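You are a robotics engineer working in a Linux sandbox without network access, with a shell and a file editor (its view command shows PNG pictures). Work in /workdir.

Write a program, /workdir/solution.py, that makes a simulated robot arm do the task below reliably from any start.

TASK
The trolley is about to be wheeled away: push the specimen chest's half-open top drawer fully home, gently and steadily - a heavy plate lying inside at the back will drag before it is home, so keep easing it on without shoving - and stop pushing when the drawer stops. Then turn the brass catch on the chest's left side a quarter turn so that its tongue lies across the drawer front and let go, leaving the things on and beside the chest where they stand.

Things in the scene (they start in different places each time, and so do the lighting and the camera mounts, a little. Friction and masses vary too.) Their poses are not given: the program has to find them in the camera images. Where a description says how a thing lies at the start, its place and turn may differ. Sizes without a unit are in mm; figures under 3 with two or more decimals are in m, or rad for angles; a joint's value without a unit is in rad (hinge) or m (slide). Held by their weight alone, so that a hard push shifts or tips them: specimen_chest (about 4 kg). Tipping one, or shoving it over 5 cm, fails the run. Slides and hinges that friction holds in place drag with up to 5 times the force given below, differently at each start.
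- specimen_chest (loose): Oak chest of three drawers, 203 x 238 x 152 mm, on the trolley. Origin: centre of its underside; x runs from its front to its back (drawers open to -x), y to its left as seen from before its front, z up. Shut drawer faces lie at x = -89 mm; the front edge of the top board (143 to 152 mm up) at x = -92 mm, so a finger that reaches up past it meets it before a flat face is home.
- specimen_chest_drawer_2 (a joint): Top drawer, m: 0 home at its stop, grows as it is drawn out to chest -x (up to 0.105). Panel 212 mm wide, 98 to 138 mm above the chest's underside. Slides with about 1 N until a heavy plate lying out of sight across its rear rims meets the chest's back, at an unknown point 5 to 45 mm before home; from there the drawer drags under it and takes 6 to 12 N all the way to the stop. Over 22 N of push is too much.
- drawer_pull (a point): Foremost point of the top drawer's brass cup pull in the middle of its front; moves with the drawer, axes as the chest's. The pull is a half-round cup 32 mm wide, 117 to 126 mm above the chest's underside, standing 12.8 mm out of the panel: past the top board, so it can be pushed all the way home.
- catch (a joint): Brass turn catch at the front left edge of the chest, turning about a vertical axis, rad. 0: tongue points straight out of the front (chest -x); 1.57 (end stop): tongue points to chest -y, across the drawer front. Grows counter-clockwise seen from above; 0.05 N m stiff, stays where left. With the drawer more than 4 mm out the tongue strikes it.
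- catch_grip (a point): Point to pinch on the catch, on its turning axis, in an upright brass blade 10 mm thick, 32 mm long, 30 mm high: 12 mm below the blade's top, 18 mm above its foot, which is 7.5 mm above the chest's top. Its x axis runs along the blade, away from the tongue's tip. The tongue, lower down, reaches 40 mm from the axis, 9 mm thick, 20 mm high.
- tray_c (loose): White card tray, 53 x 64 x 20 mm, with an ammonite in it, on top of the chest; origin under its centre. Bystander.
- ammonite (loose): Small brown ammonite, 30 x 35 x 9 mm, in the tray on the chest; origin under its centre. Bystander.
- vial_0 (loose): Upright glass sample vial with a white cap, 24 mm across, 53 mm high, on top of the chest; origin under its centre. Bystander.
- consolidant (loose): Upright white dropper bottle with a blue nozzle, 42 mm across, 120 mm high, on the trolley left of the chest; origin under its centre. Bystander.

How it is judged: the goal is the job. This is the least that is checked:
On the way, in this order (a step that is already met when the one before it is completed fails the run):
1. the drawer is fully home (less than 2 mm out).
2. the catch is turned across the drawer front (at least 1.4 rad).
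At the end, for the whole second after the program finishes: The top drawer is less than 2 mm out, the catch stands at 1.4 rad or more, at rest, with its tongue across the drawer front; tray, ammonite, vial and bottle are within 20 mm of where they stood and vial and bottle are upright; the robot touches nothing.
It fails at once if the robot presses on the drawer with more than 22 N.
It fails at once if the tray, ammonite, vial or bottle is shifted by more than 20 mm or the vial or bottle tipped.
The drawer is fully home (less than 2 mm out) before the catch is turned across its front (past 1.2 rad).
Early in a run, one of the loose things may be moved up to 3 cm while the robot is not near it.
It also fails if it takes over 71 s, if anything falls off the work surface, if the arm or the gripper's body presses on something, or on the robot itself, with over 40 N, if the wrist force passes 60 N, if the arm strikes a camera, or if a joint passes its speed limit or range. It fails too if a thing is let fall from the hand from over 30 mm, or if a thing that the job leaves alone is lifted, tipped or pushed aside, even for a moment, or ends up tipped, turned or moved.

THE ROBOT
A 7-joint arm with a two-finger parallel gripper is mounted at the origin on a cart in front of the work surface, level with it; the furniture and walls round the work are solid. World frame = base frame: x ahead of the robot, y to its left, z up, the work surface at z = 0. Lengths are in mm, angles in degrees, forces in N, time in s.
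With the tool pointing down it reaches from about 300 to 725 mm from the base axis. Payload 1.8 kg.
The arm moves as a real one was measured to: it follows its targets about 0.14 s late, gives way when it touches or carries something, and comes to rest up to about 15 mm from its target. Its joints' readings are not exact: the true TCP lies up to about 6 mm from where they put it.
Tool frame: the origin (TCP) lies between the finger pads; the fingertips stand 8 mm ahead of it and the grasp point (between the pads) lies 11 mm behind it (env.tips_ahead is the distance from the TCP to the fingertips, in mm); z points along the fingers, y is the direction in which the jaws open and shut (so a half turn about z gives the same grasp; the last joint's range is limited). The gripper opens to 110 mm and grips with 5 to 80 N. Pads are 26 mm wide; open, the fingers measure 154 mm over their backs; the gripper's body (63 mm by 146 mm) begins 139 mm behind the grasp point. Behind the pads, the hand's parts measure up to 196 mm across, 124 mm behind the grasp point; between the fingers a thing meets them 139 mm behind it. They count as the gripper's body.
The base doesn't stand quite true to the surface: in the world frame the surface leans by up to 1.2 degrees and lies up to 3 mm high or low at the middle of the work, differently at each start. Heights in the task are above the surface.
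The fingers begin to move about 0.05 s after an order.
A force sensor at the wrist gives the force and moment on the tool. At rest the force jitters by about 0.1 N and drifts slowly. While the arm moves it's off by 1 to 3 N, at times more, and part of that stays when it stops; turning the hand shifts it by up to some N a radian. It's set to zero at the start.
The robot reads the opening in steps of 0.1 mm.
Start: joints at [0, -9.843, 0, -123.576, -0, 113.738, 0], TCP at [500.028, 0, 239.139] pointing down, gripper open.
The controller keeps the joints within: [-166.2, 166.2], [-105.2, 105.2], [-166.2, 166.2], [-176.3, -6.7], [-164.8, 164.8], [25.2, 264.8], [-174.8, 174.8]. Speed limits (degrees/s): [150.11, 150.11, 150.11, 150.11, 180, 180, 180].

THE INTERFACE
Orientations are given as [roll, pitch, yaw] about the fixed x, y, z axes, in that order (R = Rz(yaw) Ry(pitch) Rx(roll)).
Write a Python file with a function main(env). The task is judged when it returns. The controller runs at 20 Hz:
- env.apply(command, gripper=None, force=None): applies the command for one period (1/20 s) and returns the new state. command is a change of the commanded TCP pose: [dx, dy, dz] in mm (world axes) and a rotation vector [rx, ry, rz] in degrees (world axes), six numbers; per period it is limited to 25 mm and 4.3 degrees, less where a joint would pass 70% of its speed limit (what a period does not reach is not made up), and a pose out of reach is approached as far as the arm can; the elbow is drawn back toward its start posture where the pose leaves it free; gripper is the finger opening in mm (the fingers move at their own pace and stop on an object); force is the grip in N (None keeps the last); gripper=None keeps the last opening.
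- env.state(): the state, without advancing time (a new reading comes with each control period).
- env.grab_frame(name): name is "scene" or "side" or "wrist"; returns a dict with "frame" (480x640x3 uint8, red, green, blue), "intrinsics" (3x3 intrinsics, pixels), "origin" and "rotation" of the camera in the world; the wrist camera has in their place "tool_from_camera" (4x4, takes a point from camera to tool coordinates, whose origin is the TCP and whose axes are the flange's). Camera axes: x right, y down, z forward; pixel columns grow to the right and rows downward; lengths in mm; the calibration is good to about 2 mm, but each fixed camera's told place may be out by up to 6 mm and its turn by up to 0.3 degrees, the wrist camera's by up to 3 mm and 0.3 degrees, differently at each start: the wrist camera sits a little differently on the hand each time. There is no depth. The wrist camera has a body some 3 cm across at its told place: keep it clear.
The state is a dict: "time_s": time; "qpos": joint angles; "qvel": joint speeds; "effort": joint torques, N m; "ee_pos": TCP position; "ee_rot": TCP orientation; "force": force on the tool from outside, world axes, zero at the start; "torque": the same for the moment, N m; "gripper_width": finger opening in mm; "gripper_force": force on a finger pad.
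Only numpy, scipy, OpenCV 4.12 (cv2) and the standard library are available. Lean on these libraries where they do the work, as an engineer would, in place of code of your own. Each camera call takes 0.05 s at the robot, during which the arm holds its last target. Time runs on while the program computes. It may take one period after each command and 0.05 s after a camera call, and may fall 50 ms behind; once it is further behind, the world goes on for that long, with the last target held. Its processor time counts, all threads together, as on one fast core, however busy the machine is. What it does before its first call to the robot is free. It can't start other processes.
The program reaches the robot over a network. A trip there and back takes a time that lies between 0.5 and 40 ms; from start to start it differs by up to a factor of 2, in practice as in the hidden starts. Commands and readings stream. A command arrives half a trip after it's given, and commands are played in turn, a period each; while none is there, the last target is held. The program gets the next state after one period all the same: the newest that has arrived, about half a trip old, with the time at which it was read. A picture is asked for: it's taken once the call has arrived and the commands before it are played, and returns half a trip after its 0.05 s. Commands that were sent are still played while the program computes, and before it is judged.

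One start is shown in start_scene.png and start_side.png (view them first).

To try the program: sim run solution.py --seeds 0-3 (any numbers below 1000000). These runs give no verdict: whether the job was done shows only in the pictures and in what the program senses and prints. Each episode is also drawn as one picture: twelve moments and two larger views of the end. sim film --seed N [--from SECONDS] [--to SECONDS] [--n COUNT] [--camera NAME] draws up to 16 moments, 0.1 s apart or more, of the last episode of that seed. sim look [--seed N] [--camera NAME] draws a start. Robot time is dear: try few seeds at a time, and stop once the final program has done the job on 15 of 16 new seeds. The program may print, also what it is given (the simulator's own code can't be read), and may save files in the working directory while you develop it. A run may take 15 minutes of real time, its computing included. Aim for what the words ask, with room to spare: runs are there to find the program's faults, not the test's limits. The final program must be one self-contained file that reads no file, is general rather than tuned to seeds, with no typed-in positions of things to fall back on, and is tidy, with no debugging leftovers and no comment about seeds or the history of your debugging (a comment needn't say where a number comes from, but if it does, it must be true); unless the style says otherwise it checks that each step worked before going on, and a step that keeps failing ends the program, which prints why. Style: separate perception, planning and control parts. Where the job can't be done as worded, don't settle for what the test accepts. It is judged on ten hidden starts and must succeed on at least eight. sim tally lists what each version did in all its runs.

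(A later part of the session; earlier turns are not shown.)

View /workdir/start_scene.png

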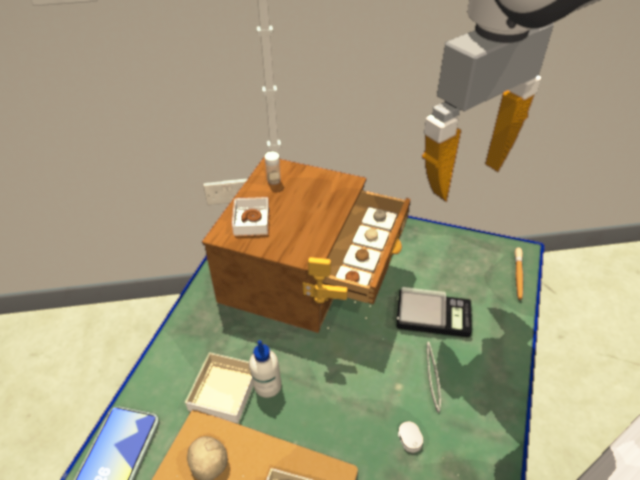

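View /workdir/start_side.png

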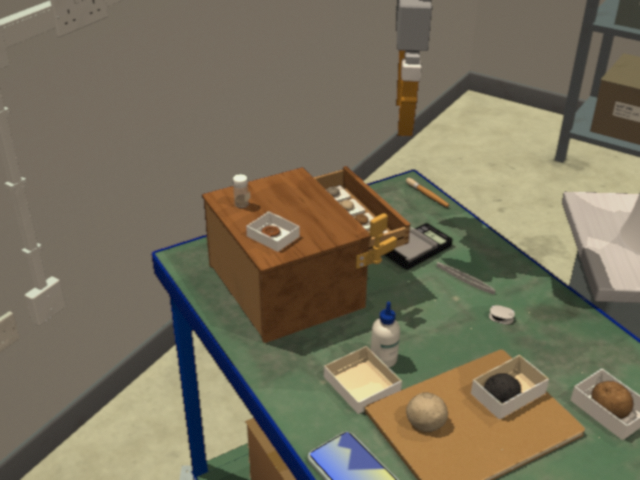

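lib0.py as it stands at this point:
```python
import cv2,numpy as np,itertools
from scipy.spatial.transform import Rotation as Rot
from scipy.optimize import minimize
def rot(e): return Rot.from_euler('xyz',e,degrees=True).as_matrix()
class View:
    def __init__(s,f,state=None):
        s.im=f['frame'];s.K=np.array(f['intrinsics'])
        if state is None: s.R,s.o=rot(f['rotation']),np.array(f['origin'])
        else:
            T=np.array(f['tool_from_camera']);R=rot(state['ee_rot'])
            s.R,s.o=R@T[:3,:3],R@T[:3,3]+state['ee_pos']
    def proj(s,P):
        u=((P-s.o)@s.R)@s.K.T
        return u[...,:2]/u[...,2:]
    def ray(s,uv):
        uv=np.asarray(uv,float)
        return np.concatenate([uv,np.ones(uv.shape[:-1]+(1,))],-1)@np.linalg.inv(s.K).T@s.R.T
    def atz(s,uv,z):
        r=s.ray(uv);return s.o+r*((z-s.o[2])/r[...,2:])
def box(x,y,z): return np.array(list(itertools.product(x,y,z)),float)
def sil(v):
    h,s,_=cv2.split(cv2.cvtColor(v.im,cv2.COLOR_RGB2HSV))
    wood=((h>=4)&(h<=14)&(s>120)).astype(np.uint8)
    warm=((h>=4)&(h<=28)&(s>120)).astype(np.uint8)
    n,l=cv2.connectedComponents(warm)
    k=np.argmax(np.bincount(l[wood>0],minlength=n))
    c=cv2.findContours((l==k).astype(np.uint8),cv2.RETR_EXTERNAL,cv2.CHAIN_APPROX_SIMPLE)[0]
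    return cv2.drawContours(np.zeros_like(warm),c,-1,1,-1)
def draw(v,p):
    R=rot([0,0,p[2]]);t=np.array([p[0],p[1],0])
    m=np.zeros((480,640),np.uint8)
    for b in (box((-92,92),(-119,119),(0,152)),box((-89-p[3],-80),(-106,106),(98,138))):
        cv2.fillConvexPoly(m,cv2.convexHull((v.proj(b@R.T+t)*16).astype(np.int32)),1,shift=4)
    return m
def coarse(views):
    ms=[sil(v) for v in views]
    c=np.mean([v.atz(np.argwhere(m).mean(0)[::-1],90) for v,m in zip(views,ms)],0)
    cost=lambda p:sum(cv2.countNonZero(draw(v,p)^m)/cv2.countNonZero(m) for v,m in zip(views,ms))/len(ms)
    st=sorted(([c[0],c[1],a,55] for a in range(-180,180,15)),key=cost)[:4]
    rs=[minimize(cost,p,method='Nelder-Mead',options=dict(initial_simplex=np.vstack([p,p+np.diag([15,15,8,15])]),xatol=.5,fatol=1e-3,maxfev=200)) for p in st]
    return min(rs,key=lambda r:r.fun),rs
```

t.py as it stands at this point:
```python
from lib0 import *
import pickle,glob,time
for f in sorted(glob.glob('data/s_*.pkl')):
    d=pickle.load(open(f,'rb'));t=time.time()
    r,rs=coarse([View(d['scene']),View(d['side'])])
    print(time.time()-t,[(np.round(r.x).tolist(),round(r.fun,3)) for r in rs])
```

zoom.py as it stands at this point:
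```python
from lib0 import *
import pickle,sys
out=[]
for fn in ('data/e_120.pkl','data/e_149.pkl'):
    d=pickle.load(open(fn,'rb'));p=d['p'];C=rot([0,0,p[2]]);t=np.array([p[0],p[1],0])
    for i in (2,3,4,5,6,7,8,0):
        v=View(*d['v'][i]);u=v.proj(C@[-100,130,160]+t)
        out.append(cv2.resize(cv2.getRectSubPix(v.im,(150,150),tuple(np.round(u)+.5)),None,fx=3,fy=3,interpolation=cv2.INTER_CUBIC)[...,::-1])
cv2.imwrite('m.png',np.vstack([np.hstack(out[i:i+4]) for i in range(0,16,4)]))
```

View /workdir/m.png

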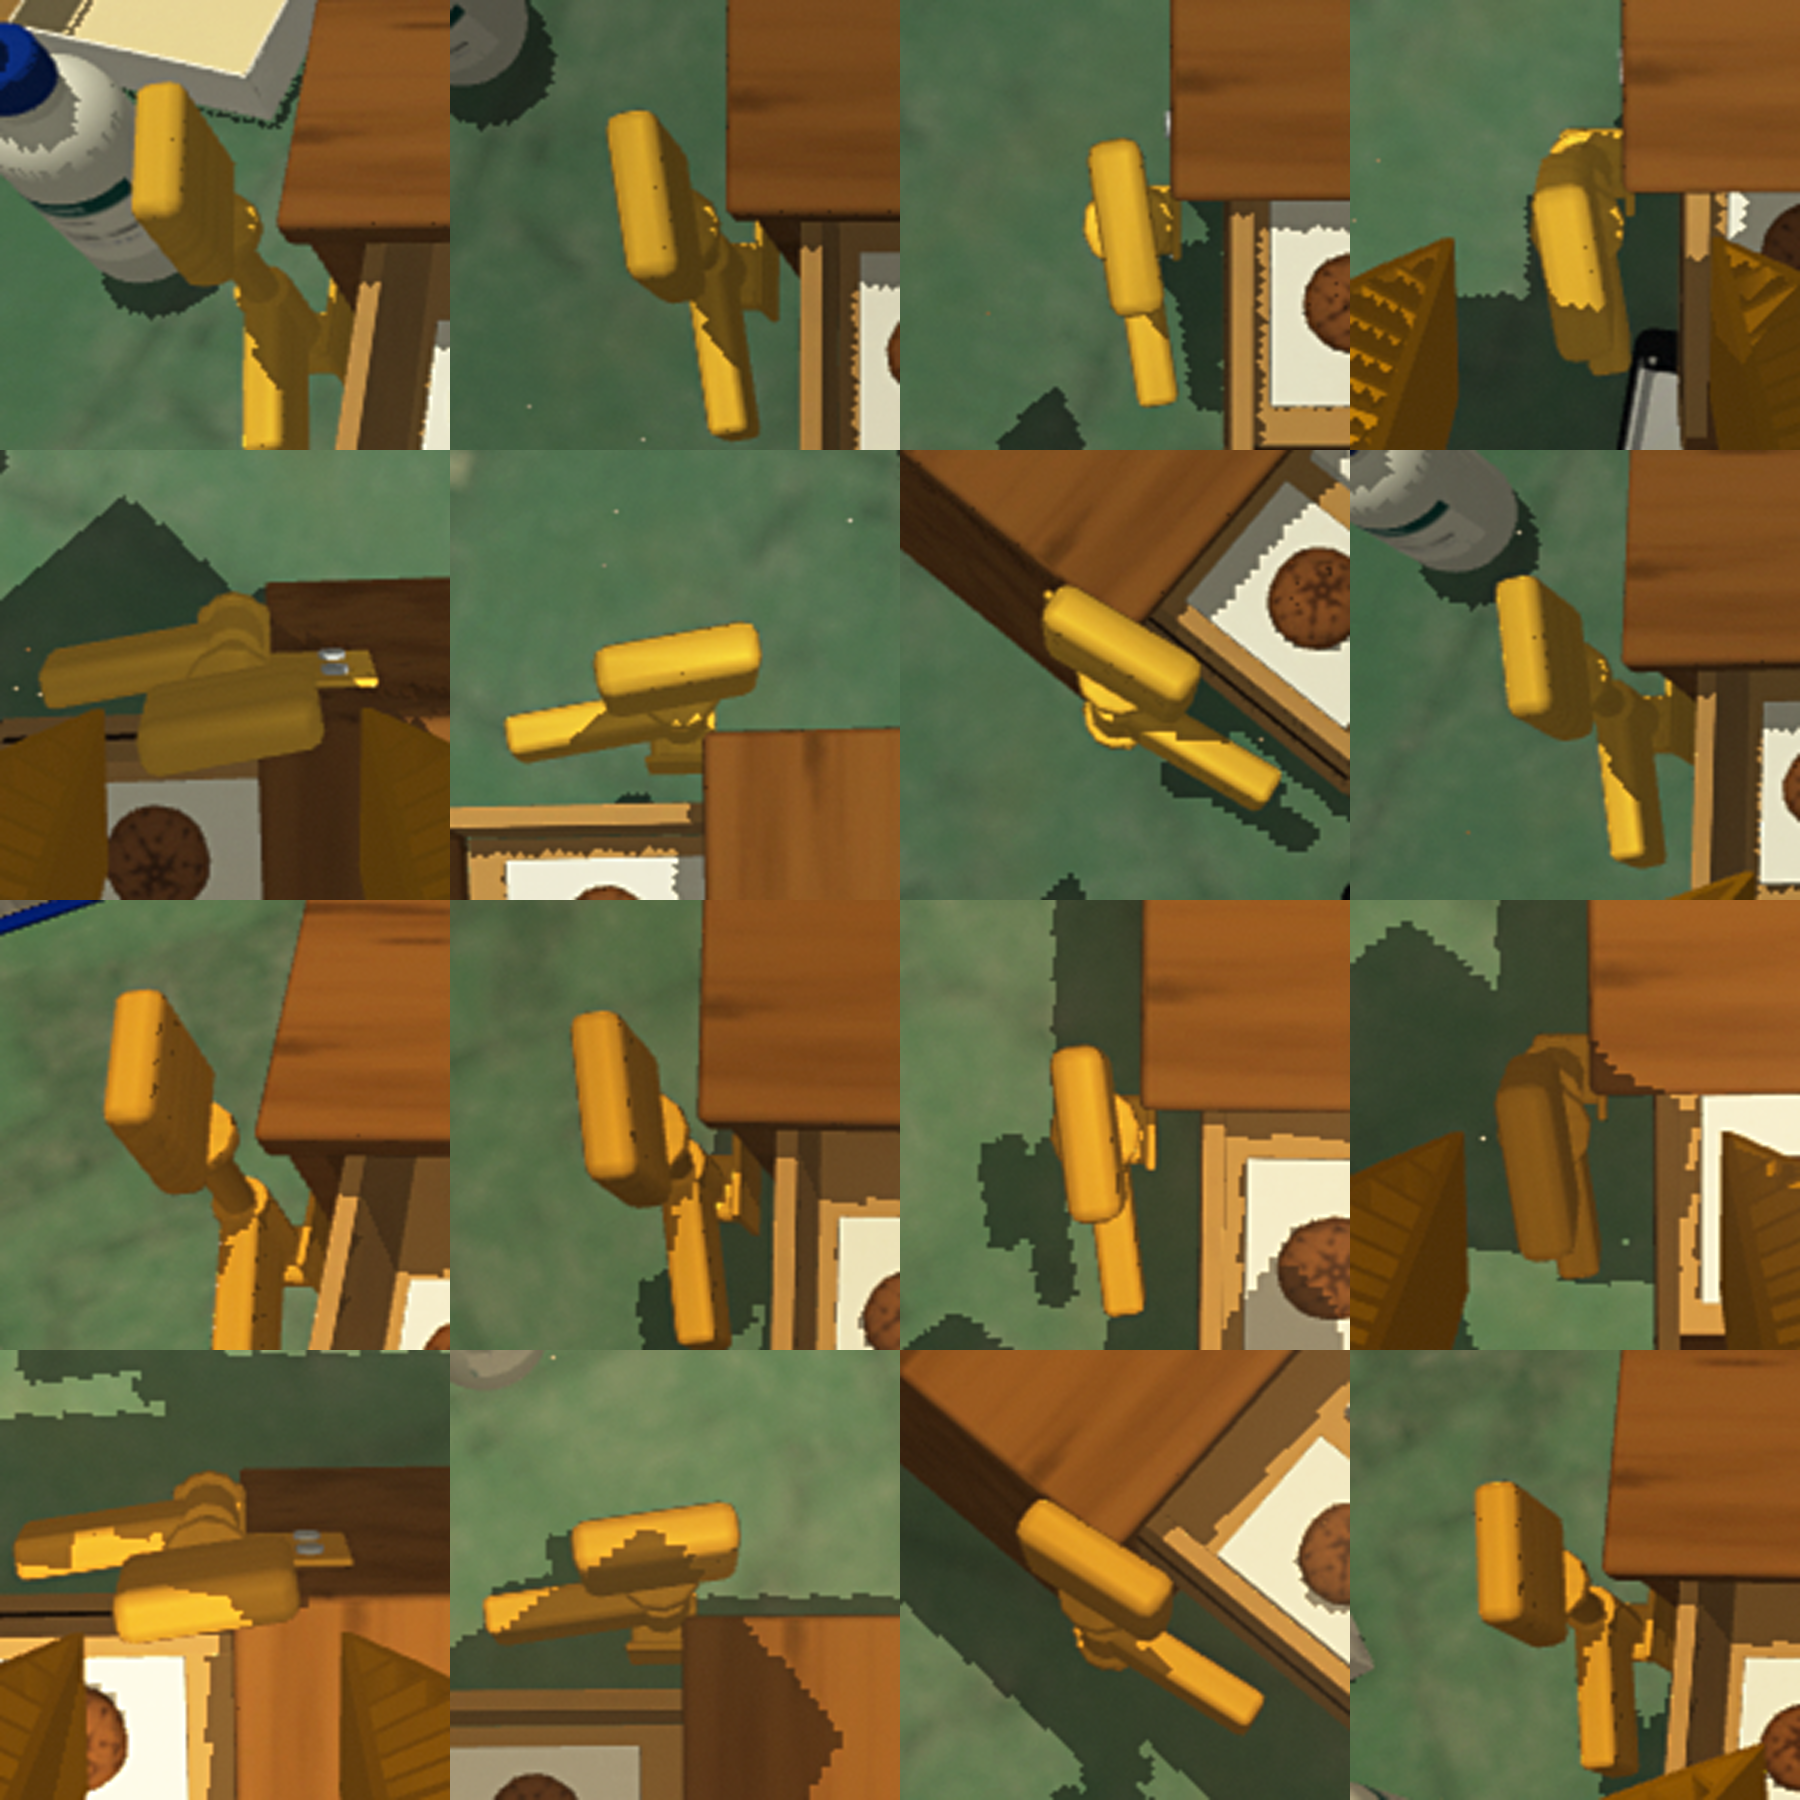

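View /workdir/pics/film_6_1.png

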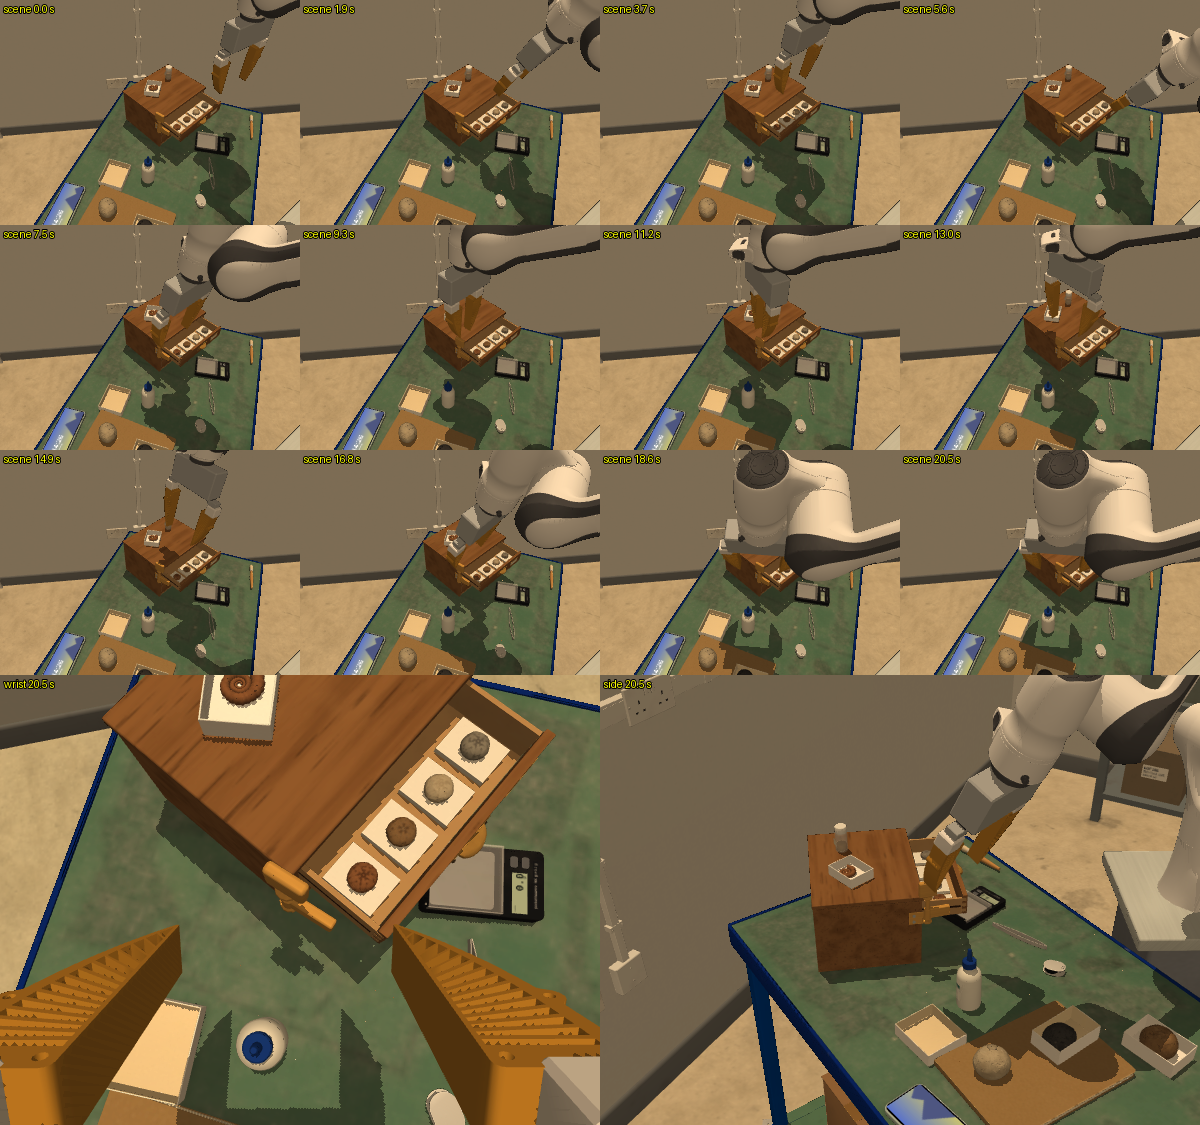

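```bash
cd /workdir; cat > perc.py <<'E'
"""Push the specimen chest's top drawer home, then turn the brass catch across it.

Three parts: perception (pictures to poses), planning (poses to hand poses) and control
(hand poses to commands). main() strings them together. Units are mm, degrees, N and s.
"""
import itertools
from dataclasses import dataclass

import cv2
import numpy as np
from scipy.ndimage import gaussian_filter1d, map_coordinates
from scipy.optimize import least_squares, minimize
from scipy.spatial.transform import Rotation

# Shape of the chest, in its own frame.
BOARD_HALF_DEPTH, BOARD_HALF_WIDTH = 92.0, 119.0
BOARD_Z = (143.0, 152.0)
PANEL_X, PANEL_HALF_WIDTH = -89.0, 106.0
PANEL_Z = (98.0, 138.0)
DRAWER_TRAVEL = 105.0
PULL_DEPTH, PULL_HALF_WIDTH, PULL_Z = 12.8, 16.0, 121.5
PULL_X = PANEL_X - PULL_DEPTH
BLADE_HALF_LENGTH, BLADE_HALF_THICKNESS, BLADE_TOP = 16.0, 5.0, 189.5
TONGUE_LENGTH, TONGUE_HALF_THICKNESS, TONGUE_TOP = 40.0, 4.5, 128.0


class StepFailed(Exception):
    """A step did not work; the message says why."""


def rotation(roll, pitch, yaw):
    return Rotation.from_euler("xyz", [roll, pitch, yaw], degrees=True).as_matrix()


# ---------------------------------------------------------------- perception

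@dataclass
class Pose:
    """A rigid frame in the world."""
    origin: np.ndarray
    axes: np.ndarray

    @staticmethod
    def of(x, y, z, roll, pitch, yaw):
        return Pose(np.array([x, y, z], float), rotation(roll, pitch, yaw))

    def to_world(self, points):
        return np.asarray(points, float) @ self.axes.T + self.origin

    def to_local(self, points):
        return (np.asarray(points, float) - self.origin) @ self.axes

    def numbers(self):
        return np.r_[self.origin, Rotation.from_matrix(self.axes).as_euler("xyz", degrees=True)]


class View:
    """A picture and the camera that took it; hand is the tool's pose for the wrist camera."""

    def __init__(self, shot, hand=None):
        self.rgb = shot["frame"]
        self.intrinsics = np.asarray(shot["intrinsics"])
        self.hand = hand
        if hand is None:
            self.camera = Pose.of(*shot["origin"], *shot["rotation"])
        else:
            mount = np.asarray(shot["tool_from_camera"])
            self.camera = Pose(hand.to_world(mount[:3, 3]), hand.axes @ mount[:3, :3])

    def project(self, points):
        rays = self.camera.to_local(points) @ self.intrinsics.T
        return rays[..., :2] / rays[..., 2:]

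    def point_at_height(self, pixel, z):
        ray = self.camera.axes @ np.linalg.solve(self.intrinsics, [*pixel, 1.0])
        return self.camera.origin + ray * (z - self.camera.origin[2]) / ray[2]

    def sees(self, points):
        """Which points lie in the wrist picture, clear of the wide-open fingers."""
        pixels = self.project(points)
        framed = np.all((pixels > 6) & (pixels < np.array(self.rgb.shape[1::-1]) - 6), axis=-1)
        eye, target = self.hand.to_local(self.camera.origin), self.hand.to_local(points)
        at_tips = eye + (target - eye) * (-eye[2] / (target[..., 2:] - eye[2]))
        return framed & ((at_tips[..., 0] > 18) | (abs(at_tips[..., 1]) < 46))

    def contrast(self, first, second):
        """Ratio of two colour channels, which shading leaves nearly unchanged."""
        a, b = (self.rgb[..., c].astype(np.float32) for c in (first, second))
        return (a - b) / (a + b + 4)


def sample(image, pixels):
    return map_coordinates(image, [pixels[..., 1], pixels[..., 0]], order=1, mode="nearest")


def chest_silhouette(view):
    """The filled warm-coloured blob that holds the most oak."""
    hsv = cv2.cvtColor(view.rgb, cv2.COLOR_RGB2HSV)
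    oak = cv2.inRange(hsv, (3, 120, 15), (14, 255, 255))
    warm = cv2.inRange(hsv, (3, 120, 15), (28, 255, 255))
    if cv2.countNonZero(oak) < 2000:
        raise StepFailed("no oak chest in a fixed camera's picture")
    labels = cv2.connectedComponents(warm)[1]
    blob = (labels == np.bincount(labels[oak > 0]).argmax()).astype(np.uint8)
    outline = cv2.findContours(blob, cv2.RETR_EXTERNAL, cv2.CHAIN_APPROX_SIMPLE)[0]
    return cv2.drawContours(blob, outline, -1, 1, cv2.FILLED)


def find_chest_roughly(views):
    """Chest pose and drawer opening that best explain the fixed cameras' silhouettes."""
    masks = [chest_silhouette(view) for view in views]

    def mismatch(p):
        chest = Pose.of(p[0], p[1], 0, 0, 0, p[2])
        boxes = [((-BOARD_HALF_DEPTH, BOARD_HALF_DEPTH), (-BOARD_HALF_WIDTH, BOARD_HALF_WIDTH), (0, BOARD_Z[1])),
                 ((PANEL_X - p[3], 0), (-PANEL_HALF_WIDTH, PANEL_HALF_WIDTH), PANEL_Z)]
        total = 0.0
        for view, mask in zip(views, masks):
            drawn = np.zeros_like(mask)
            for box in boxes:
                corners = view.project(chest.to_world(list(itertools.product(*box))))
                cv2.fillConvexPoly(drawn, cv2.convexHull((corners * 16).astype(np.int32)), 1, shift=4)
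            total += cv2.countNonZero(drawn ^ mask) / cv2.countNonZero(mask)
        return total / len(views)

    centre = np.mean([view.point_at_height(np.argwhere(mask).mean(0)[::-1], 0.6 * BOARD_Z[1])
                      for view, mask in zip(views, masks)], axis=0)
    fits = []
    for yaw in range(-180, 180, 30):
        start = np.r_[Pose.of(*centre, 0, 0, yaw).to_world([20, 0, 0])[:2], yaw, 0.7 * DRAWER_TRAVEL]
        simplex = np.vstack([start, start + np.diag([15, 15, 10, 15])])
        fits.append(minimize(mismatch, start, method="Nelder-Mead",
                             options=dict(initial_simplex=simplex, xatol=1, fatol=2e-3, maxfev=150)))
    best = min(fits, key=lambda fit: fit.fun)
    if best.fun > 0.3:
        raise StepFailed("the oak blob does not have the chest's outline")
    x, y, yaw, opening = best.x
    return Pose.of(x, y, 0, 0, 0, yaw), float(np.clip(opening, 0, DRAWER_TRAVEL))


def edge(start, end, outward, count):
    """Points along a straight level edge, each followed by its outward direction."""
    return np.hstack([np.linspace(start, end, count), np.tile([*outward, 0.0], (count, 1))])


def edge_score(view, image, frame, outline, gaps):
    """How much brighter image is just inside the outline than just outside it."""
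    points, outward = frame.to_world(outline[..., :3]), outline[..., 3:] @ frame.axes.T
    drop = sum(sample(image, view.project(points - gap * outward)) -
               sample(image, view.project(points + gap * outward)) for gap in gaps)
    return np.mean(drop * view.sees(points), axis=-1) / len(gaps)


def fit_outline(view, image, model, start, spread, windows, least_drop):
    """Fit model(p) -> (frame, outline) to the falling edges of image, with a weak pull to start.

    Returns p and the share of the visible outline that ends up on an edge.
    """
    start = np.asarray(start, float)
    p = start

    def pixels_of(q, shift=0.0):
        frame, outline = model(q)
        return view.project(frame.to_world(outline[:, :3] + shift * outline[:, 3:]))

    for window in windows:
        frame, outline = model(p)
        visible = view.sees(frame.to_world(outline[:, :3]))
        pixels = pixels_of(p)
        normals = pixels_of(p, 1.0) - pixels
        normals /= np.linalg.norm(normals, axis=1, keepdims=True)
        steps = np.arange(-window, window + 0.1, 0.25)
        profiles = sample(image, pixels[:, None] + steps[:, None] * normals[:, None])
        drops = -10 * gaussian_filter1d(profiles, 3, axis=1, order=1, mode="nearest")
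        found = visible & (drops.max(axis=1) > least_drop)
        targets = pixels + steps[drops.argmax(axis=1), None] * normals

        def residuals(q):
            return np.r_[np.sum((pixels_of(q) - targets) * normals, axis=1)[found], (q - start) / spread]

        fit = least_squares(residuals, p, loss="cauchy", f_scale=max(0.7, window / 6), xtol=1e-6, ftol=1e-4)
        p = fit.x
    return p, np.sum(abs(fit.fun[:-len(p)]) < 1.5) / max(visible.sum(), 20)


def board_outline(eye):
    """Front and side edges of the top board that bound it as seen from eye (chest frame)."""
    x, y = BOARD_HALF_DEPTH, BOARD_HALF_WIDTH
    front, left, right = (BOARD_Z[0] if beyond else BOARD_Z[1] for beyond in (eye[0] < -x, eye[1] > y, eye[1] < -y))
    return np.vstack([edge((-x, 4 - y, front), (-x, y - 4, front), (-1, 0), 60),
                      edge((4 - x, y, left), (x - 4, y, left), (0, 1), 40),
                      edge((4 - x, -y, right), (x - 4, -y, right), (0, -1), 40)])


def search_chest(view, guess):
    """Grid search for the top board in a wrist picture, well around a rough pose."""
    redness = view.contrast(0, 1)
    outline = board_outline(guess.to_local(view.camera.origin))[::3]
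    shifts = np.array(list(itertools.product(np.arange(-44, 45, 4.0), np.arange(-44, 45, 4.0), [0], [0], [0], [0])))
    best_score, best = -np.inf, guess
    for turn in np.arange(-15, 16, 3.0):
        frame = Pose(guess.origin, guess.axes @ rotation(0, 0, turn))
        scores = edge_score(view, redness, frame, outline + shifts[:, None], (4, 14))
        if scores.max() > best_score:
            best_score, best = scores.max(), Pose(frame.to_world(shifts[scores.argmax(), :3]), frame.axes)
    return best


def measure_chest(view, guess, height_spread):
    """Chest pose from the top board's edges in a wrist picture."""
    outline = board_outline(guess.to_local(view.camera.origin))
    pivot = np.array([-BOARD_HALF_DEPTH, 0, BOARD_Z[1]])

    def model(p):
        axes = guess.axes @ rotation(*p[3:])
        return Pose(guess.to_world(pivot + p[:3]) - axes @ pivot, axes), outline

    spread = np.array([20, 20, height_spread, 0.4, 0.4, 5])
    p, share = fit_outline(view, view.contrast(0, 1), model, np.zeros(6), spread, (14, 6, 3), 0.04)
    if share < 0.6:
        raise StepFailed(f"only {share:.0%} of the top board's outline was found")
    return model(p)[0]


def measure_opening(view, chest):
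    """How far the drawer is out, from the outline of its pull as seen from above."""
    angles = np.radians(np.linspace(-50, 50, 21))
    outward = np.c_[-np.cos(angles), np.sin(angles), 0 * angles]
    arc = np.hstack([[PANEL_X, 0, PULL_Z] + outward * [PULL_DEPTH, PULL_HALF_WIDTH, 0], outward])
    out = np.array([-1.0, 0, 0, 0, 0, 0])
    warmth = view.contrast(0, 2)
    openings = np.arange(-3, DRAWER_TRAVEL + 5, 1.0)
    scores = edge_score(view, warmth, chest, arc + openings[:, None, None] * out, (1.5, 4))
    p, share = fit_outline(view, warmth, lambda q: (chest, arc + q[0] * out), [openings[scores.argmax()]],
                           10.0, (4, 3), 0.1)
    if share < 0.6:
        raise StepFailed(f"only {share:.0%} of the pull's outline was found")
    return p[0]
E
cat > t.py <<'E'
from perc import *
import pickle,glob,time
np.set_printoptions(precision=1,suppress=True,linewidth=150)
def hand(s): return Pose.of(*s['ee_pos'],*s['ee_rot'])
for f in sorted(glob.glob('data/s_*.pkl')):
    d=pickle.load(open(f,'rb'));t=time.time()
    c,o=find_chest_roughly([View(d['scene']),View(d['side'])]);print(c.numbers(),o,time.time()-t)
out=[]
for fn in ('data/e_120.pkl','data/e_149.pkl'):
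    d=pickle.load(open(fn,'rb'))
    c,o=find_chest_roughly([View(d['scene']),View(d['side'])]);print(c.numbers(),o)
    for i in range(8):
        v=View(d['v'][i][0],hand(d['v'][i][1]));t=time.time()
        try:
            g=search_chest(v,c);t1=time.time();m=measure_chest(v,g,4)
            print(i,m.to_local(v.camera.origin),m.numbers(),m.to_world([-92,119,152]),round(t1-t,2),round(time.time()-t1,2),end=' ')
            if i in(3,4,7):
              # orthographic crop around the catch at blade height
              for z in (187,128):
                xs,ys=np.meshgrid(np.arange(-70,-150,-.2),np.arange(170,90,-.2),indexing='ij')
                u=v.project(m.to_world(np.dstack([xs,ys,xs*0+z]))).astype(np.float32)
                im=cv2.remap(v.rgb,u,None,cv2.INTER_CUBIC)[...,::-1].copy();im[::50,::4]=255;im[::4,::50]=255;out.append(im)
            print(measure_opening(v,m))
        except StepFailed as e: print(e)
cv2.imwrite('m.png',np.vstack([np.hstack(out[i:i+4]) for i in (0,4,8)]))
E
OMP_NUM_THREADS=1 python3 t.py
```

View /workdir/m.png

```text
[680.1 242.3   0.    0.    0.   56.1] 88.4936013257791 0.16532206535339355
[688.8 171.5   0.    0.    0.   42.1] 69.8519473128816 0.1576690673828125
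[679.3 118.5   0.    0.    0.    7.9] 84.97831893365517 0.15997672080993652
[678.9 197.    0.    0.    0.   51.6] 77.76131646740882 0.15611743927001953
[678.9 197.    0.    0.    0.   51.6] 77.76131646740882
0 [-180.    -5.4  503.7] [669.9 190.5   0.1   0.2  -0.1  52.2] [519.7 190.2 152.3] 0.08 0.02 64.017970271811
1 [-38.2  -4.4 467.7] [675.8 196.5   1.8   0.1  -0.2  52.2] [525.1 196.4 153.6] 0.09 0.01 71.4373607269566
2 [-250.6   -7.3  428.7] [661.4 183.2  -1.    0.7  -0.1  52.4] [512.4 181.6 152.4] 0.09 0.02 53.19312672860336
3 [-159.6   56.8  464.3] [671.4 191.   -0.1   0.   -0.   52.1] [520.9 191.4 151.8] 0.09 0.01 65.18827779948631
4 [-91.7 120.5 456.8] [675.5 195.9   0.2  -0.   -0.   52.2] [525.1 196.2 152.2] 0.1 0.01 only 19% of the pull's outline was found
5 [-21.1 117.9 430.7] [676.1 196.7   3.2   0.1   0.   52.2] [526.  196.7 155.4] 0.09 0.02 only 48% of the pull's outline was found
6 [-92.2 177.7 434.3] [658.3 211.4   0.    0.    0.   52.1] [507.8 212.  152. ] 0.09 0.01 only 52% of the pull's outline was found
7 [-93.7  72.8 478.5] [678.  195.8   0.1   0.   -0.   52.1] [527.5 196.1 152.1] 0.09 0.01 71.43504690752623
[679.3 118.5   0.    0.    0.    7.9] 84.97831893365517
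0 [-164.5  -13.4  502.6] [651.9 122.4  -2.7  -0.1   1.    7.9] [547.  228.1 150.8] 0.1 0.02 65.16424572143757
1 [-37.7 -12.7 468.6] [667.4 124.   -1.9  -0.1   1.    7.8] [562.7 230.2 151.4] 0.1 0.01 80.49790378607891
2 [-274.1  -15.2  424.9] [670.  126.1  -3.7   0.    1.4   8. ] [566.2 231.7 150.6] 0.1 0.01 85.34963594335544
3 [-170.4   45.6  462.9] [674.1 125.9  -2.   -0.    0.4   8. ] [567.5 231.3 150.6] 0.1 0.02 86.05078961577236
4 [-87.1 111.1 454.6] [673.  125.5   0.    0.    0.    7.9] [565.5 230.7 152.1] 0.1 0.01 only 33% of the pull's outline was found
5 [-17.4 111.3 432.8] [673.4 125.6   0.2   0.    0.    7.9] [565.9 230.8 152.3] 0.09 0.01 only 33% of the pull's outline was found
6 [-78.5 174.4 432. ] [659.3 143.5   0.2  -0.    0.    8. ] [551.8 248.6 152.3] 0.09 0.01 only 48% of the pull's outline was found
7 [-85.7  66.9 475.7] [671.2 120.6  -1.1   0.    0.3   7.8] [564.6 226.1 151.4] 0.09 0.01 only 33% of the pull's outline was found
```

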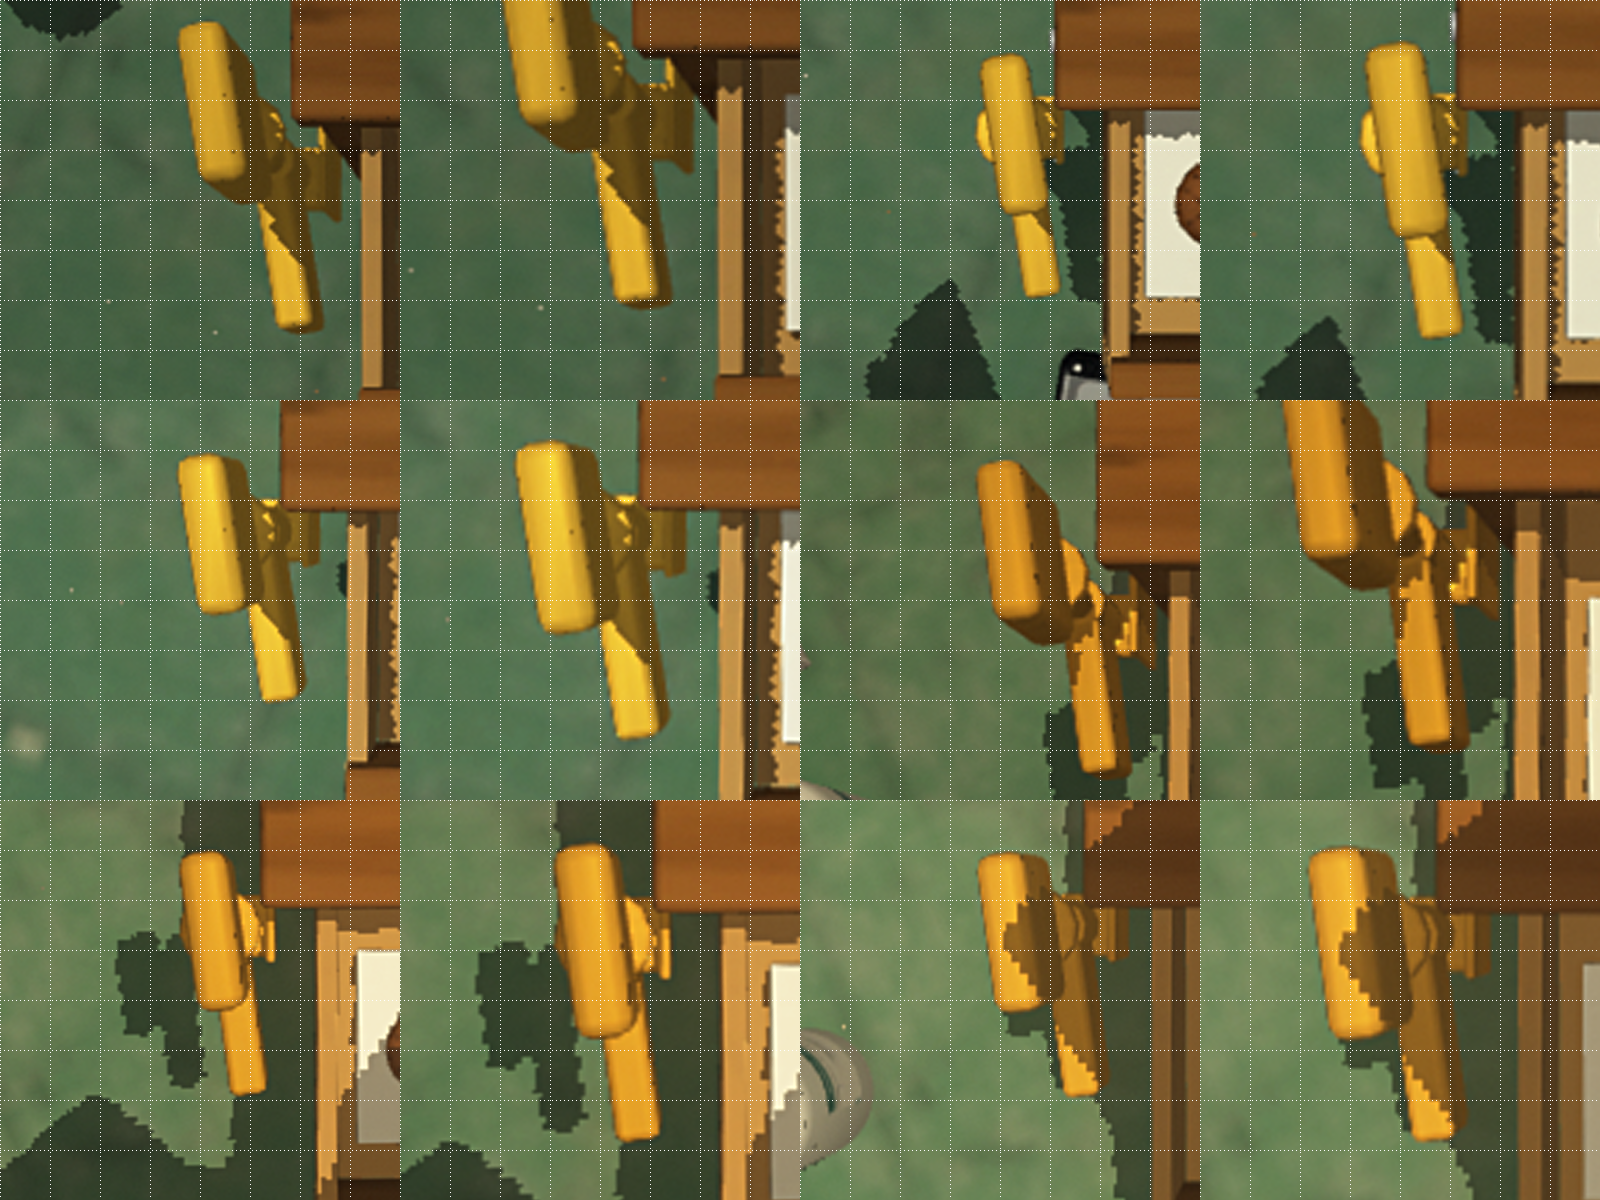

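```bash
cd /workdir; cat > t2.py <<'E'
from perc import *
import pickle
np.set_printoptions(precision=1,suppress=True,linewidth=150)
def hand(s): return Pose.of(*s['ee_pos'],*s['ee_rot'])
out=[]
for fn in ('data/e_120.pkl','data/e_149.pkl'):
    d=pickle.load(open(fn,'rb'))
    c,o=find_chest_roughly([View(d['scene']),View(d['side'])])
    v=View(d['v'][4][0],hand(d['v'][4][1]));m=measure_chest(v,search_chest(v,c),4)
    for i in (7,1):
        v=View(d['v'][i][0],hand(d['v'][i][1]))
        xs,ys=np.meshgrid(np.arange(120,-200,-.4),np.arange(160,-160,-.4),indexing='ij')
        u=v.project(m.to_world(np.dstack([xs,ys,xs*0+152]))).astype(np.float32)
        im=cv2.remap(v.rgb,u,None,cv2.INTER_CUBIC)[...,::-1].copy();im[::50,::4]=255;im[::4,::50]=255;out.append(im)
cv2.imwrite('m.png',np.vstack([np.hstack(out[i:i+2]) for i in (0,2)]))
# tracking
d=pickle.load(open('data/e_120.pkl','rb'))
for p,R,s in d['log'][:90:2]: print(round(s['time_s'],2),p,s['ee_pos']-p,s['force'])
E
python3 t2.py
```

View /workdir/m.png

```text
0.15 [500.2   0.2 239.2] [ 0.  -0.1 -0.4] [ 0.   0.1 -0. ]
0.25 [501.6   1.3 240. ] [-1.3 -1.3 -1.2] [-0.1 -0.1  0. ]
0.35 [504.1   3.5 241.4] [-3.4 -3.5 -2.4] [-0.3  0.9  0.4]
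0.45 [507.7   6.5 243.4] [-3.9 -6.5 -3.6] [-0.   0.1  0.4]
0.55 [512.1  10.3 245.9] [-3.2 -8.9 -4.9] [-0.5  0.3 -1.3]
0.65 [517.2  14.7 248.7] [-2.1 -9.9 -6.6] [-0.7  1.3  0.1]
0.75 [522.9  19.5 251.9] [ -0.9 -10.2  -8.6] [-2.  -0.9  0.7]
0.85 [528.9  24.7 255.2] [ -0.4 -10.5 -10. ] [ 0.1 -1.2  0. ]
0.95 [535.1  30.  258.7] [ -0.5 -10.7 -10.5] [-1.  -0.9 -1. ]
1.05 [541.4  35.4 262.2] [ -1.  -10.9 -10.3] [-0.5  0.3  0.2]
1.15 [547.6  40.7 265.6] [ -1.5 -10.9  -9.9] [ 0.2  0.1 -0. ]
1.25 [553.4  45.7 268.9] [ -2.  -10.7  -9.6] [-1.   0.1  0.2]
1.35 [558.8  50.3 271.9] [ -2.2 -10.5  -9.3] [-1.1  0.9 -1.7]
1.45 [563.6  54.4 274.6] [ -2.6 -10.   -8.7] [-0.6 -1.3 -0.2]
1.55 [567.6  57.8 276.8] [-3.2 -9.3 -7.8] [-0.7  0.6  0.2]
1.65 [570.7  60.5 278.5] [-3.8 -8.4 -6.9] [-0.2  0.6  0.7]
1.75 [572.7  62.2 279.6] [-4.1 -7.3 -6. ] [-0.4  0.5 -0.5]
1.85 [573.4  62.7 280. ] [-3.9 -6.  -5.1] [-0.2 -0.2 -0.4]
1.95 [573.4  62.7 280. ] [-3.5 -5.2 -4.5] [ 0.  -0.1 -0.3]
2.05 [573.4  62.7 280. ] [-3.4 -4.8 -4.3] [-0.3  0.1 -0.4]
2.15 [573.4  62.7 280. ] [-3.4 -4.6 -4.3] [-0.8  0.2 -0.7]
2.25 [573.4  62.7 280. ] [-3.4 -4.5 -4.2] [-0.8  0.2 -0.4]
2.35 [573.4  62.7 280. ] [-3.4 -4.4 -4.2] [-0.7 -0.  -0.4]
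2.45 [573.4  62.7 280. ] [-3.3 -4.3 -4.1] [-0.9  0.2 -0.5]
2.61 [574.9  64.6 279. ] [-4.8 -6.  -3.1] [-0.6 -0.5 -0.6]
2.71 [578.8  69.6 276.5] [-8.8 -8.8 -0.6] [-1.3 -0.7 -0.9]
2.81 [584.3  76.5 273. ] [-15.  -12.6   1.4] [-1.2 -1.7 -0.8]
2.91 [590.5  84.3 269. ] [-21.3 -15.    3.6] [-0.9 -2.  -0.4]
3.01 [596.4  91.7 265.2] [-24.6 -13.6   5.9] [-3.1 -2.5  0.8]
3.11 [601.3  97.8 262.1] [-24.1  -9.    6.6] [0.5 1.7 0.4]
3.21 [604.1 101.4 260.3] [-20.   -2.5   4.5] [-0.9 -0.   0.5]
3.31 [604.5 101.9 260. ] [-12.4   4.5  -0.7] [ 1.1  0.3 -0.2]
3.41 [604.5 101.9 260. ] [-5.3  7.8 -6. ] [-0.7  0.9 -0. ]
3.51 [604.5 101.9 260. ] [-1.5  6.9 -9. ] [ 0.3  0.5 -1.1]
3.61 [604.5 101.9 260. ] [-0.6  5.5 -8.9] [-0.8  0.1 -1.2]
3.71 [604.5 101.9 260. ] [-0.4  5.  -7.4] [-0.8 -0.4 -0.2]
3.81 [604.5 101.9 260. ] [-0.1  5.1 -6.3] [-0.7 -0.2 -0.4]
3.96 [604.3 101.6 259.8] [ 0.2  5.4 -5.8] [-0.6 -0.1 -0.2]
4.06 [602.5  99.4 258.4] [ 2.   7.2 -4.3] [-0.7  0.3  0.2]
4.16 [599.3  95.4 255.8] [ 7.5  9.1 -1.9] [-0.3 -0.9 -0.1]
4.26 [595.   89.9 252.3] [16.7 12.2 -0.4] [0.5 0.2 1.2]
4.36 [589.8  83.4 248.2] [24.2 15.3  0. ] [ 0.   1.1 -0.6]
4.46 [584.1  76.2 243.6] [28.8 15.8  0.6] [ 1.3  1.6 -0.7]
4.56 [578.1  68.7 238.8] [30.3 14.3  1.7] [ 0.9  1.9 -0.8]
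4.66 [572.2  61.3 234.1] [29.2 11.9  2.5] [ 0.6 -1.2 -0. ]
```

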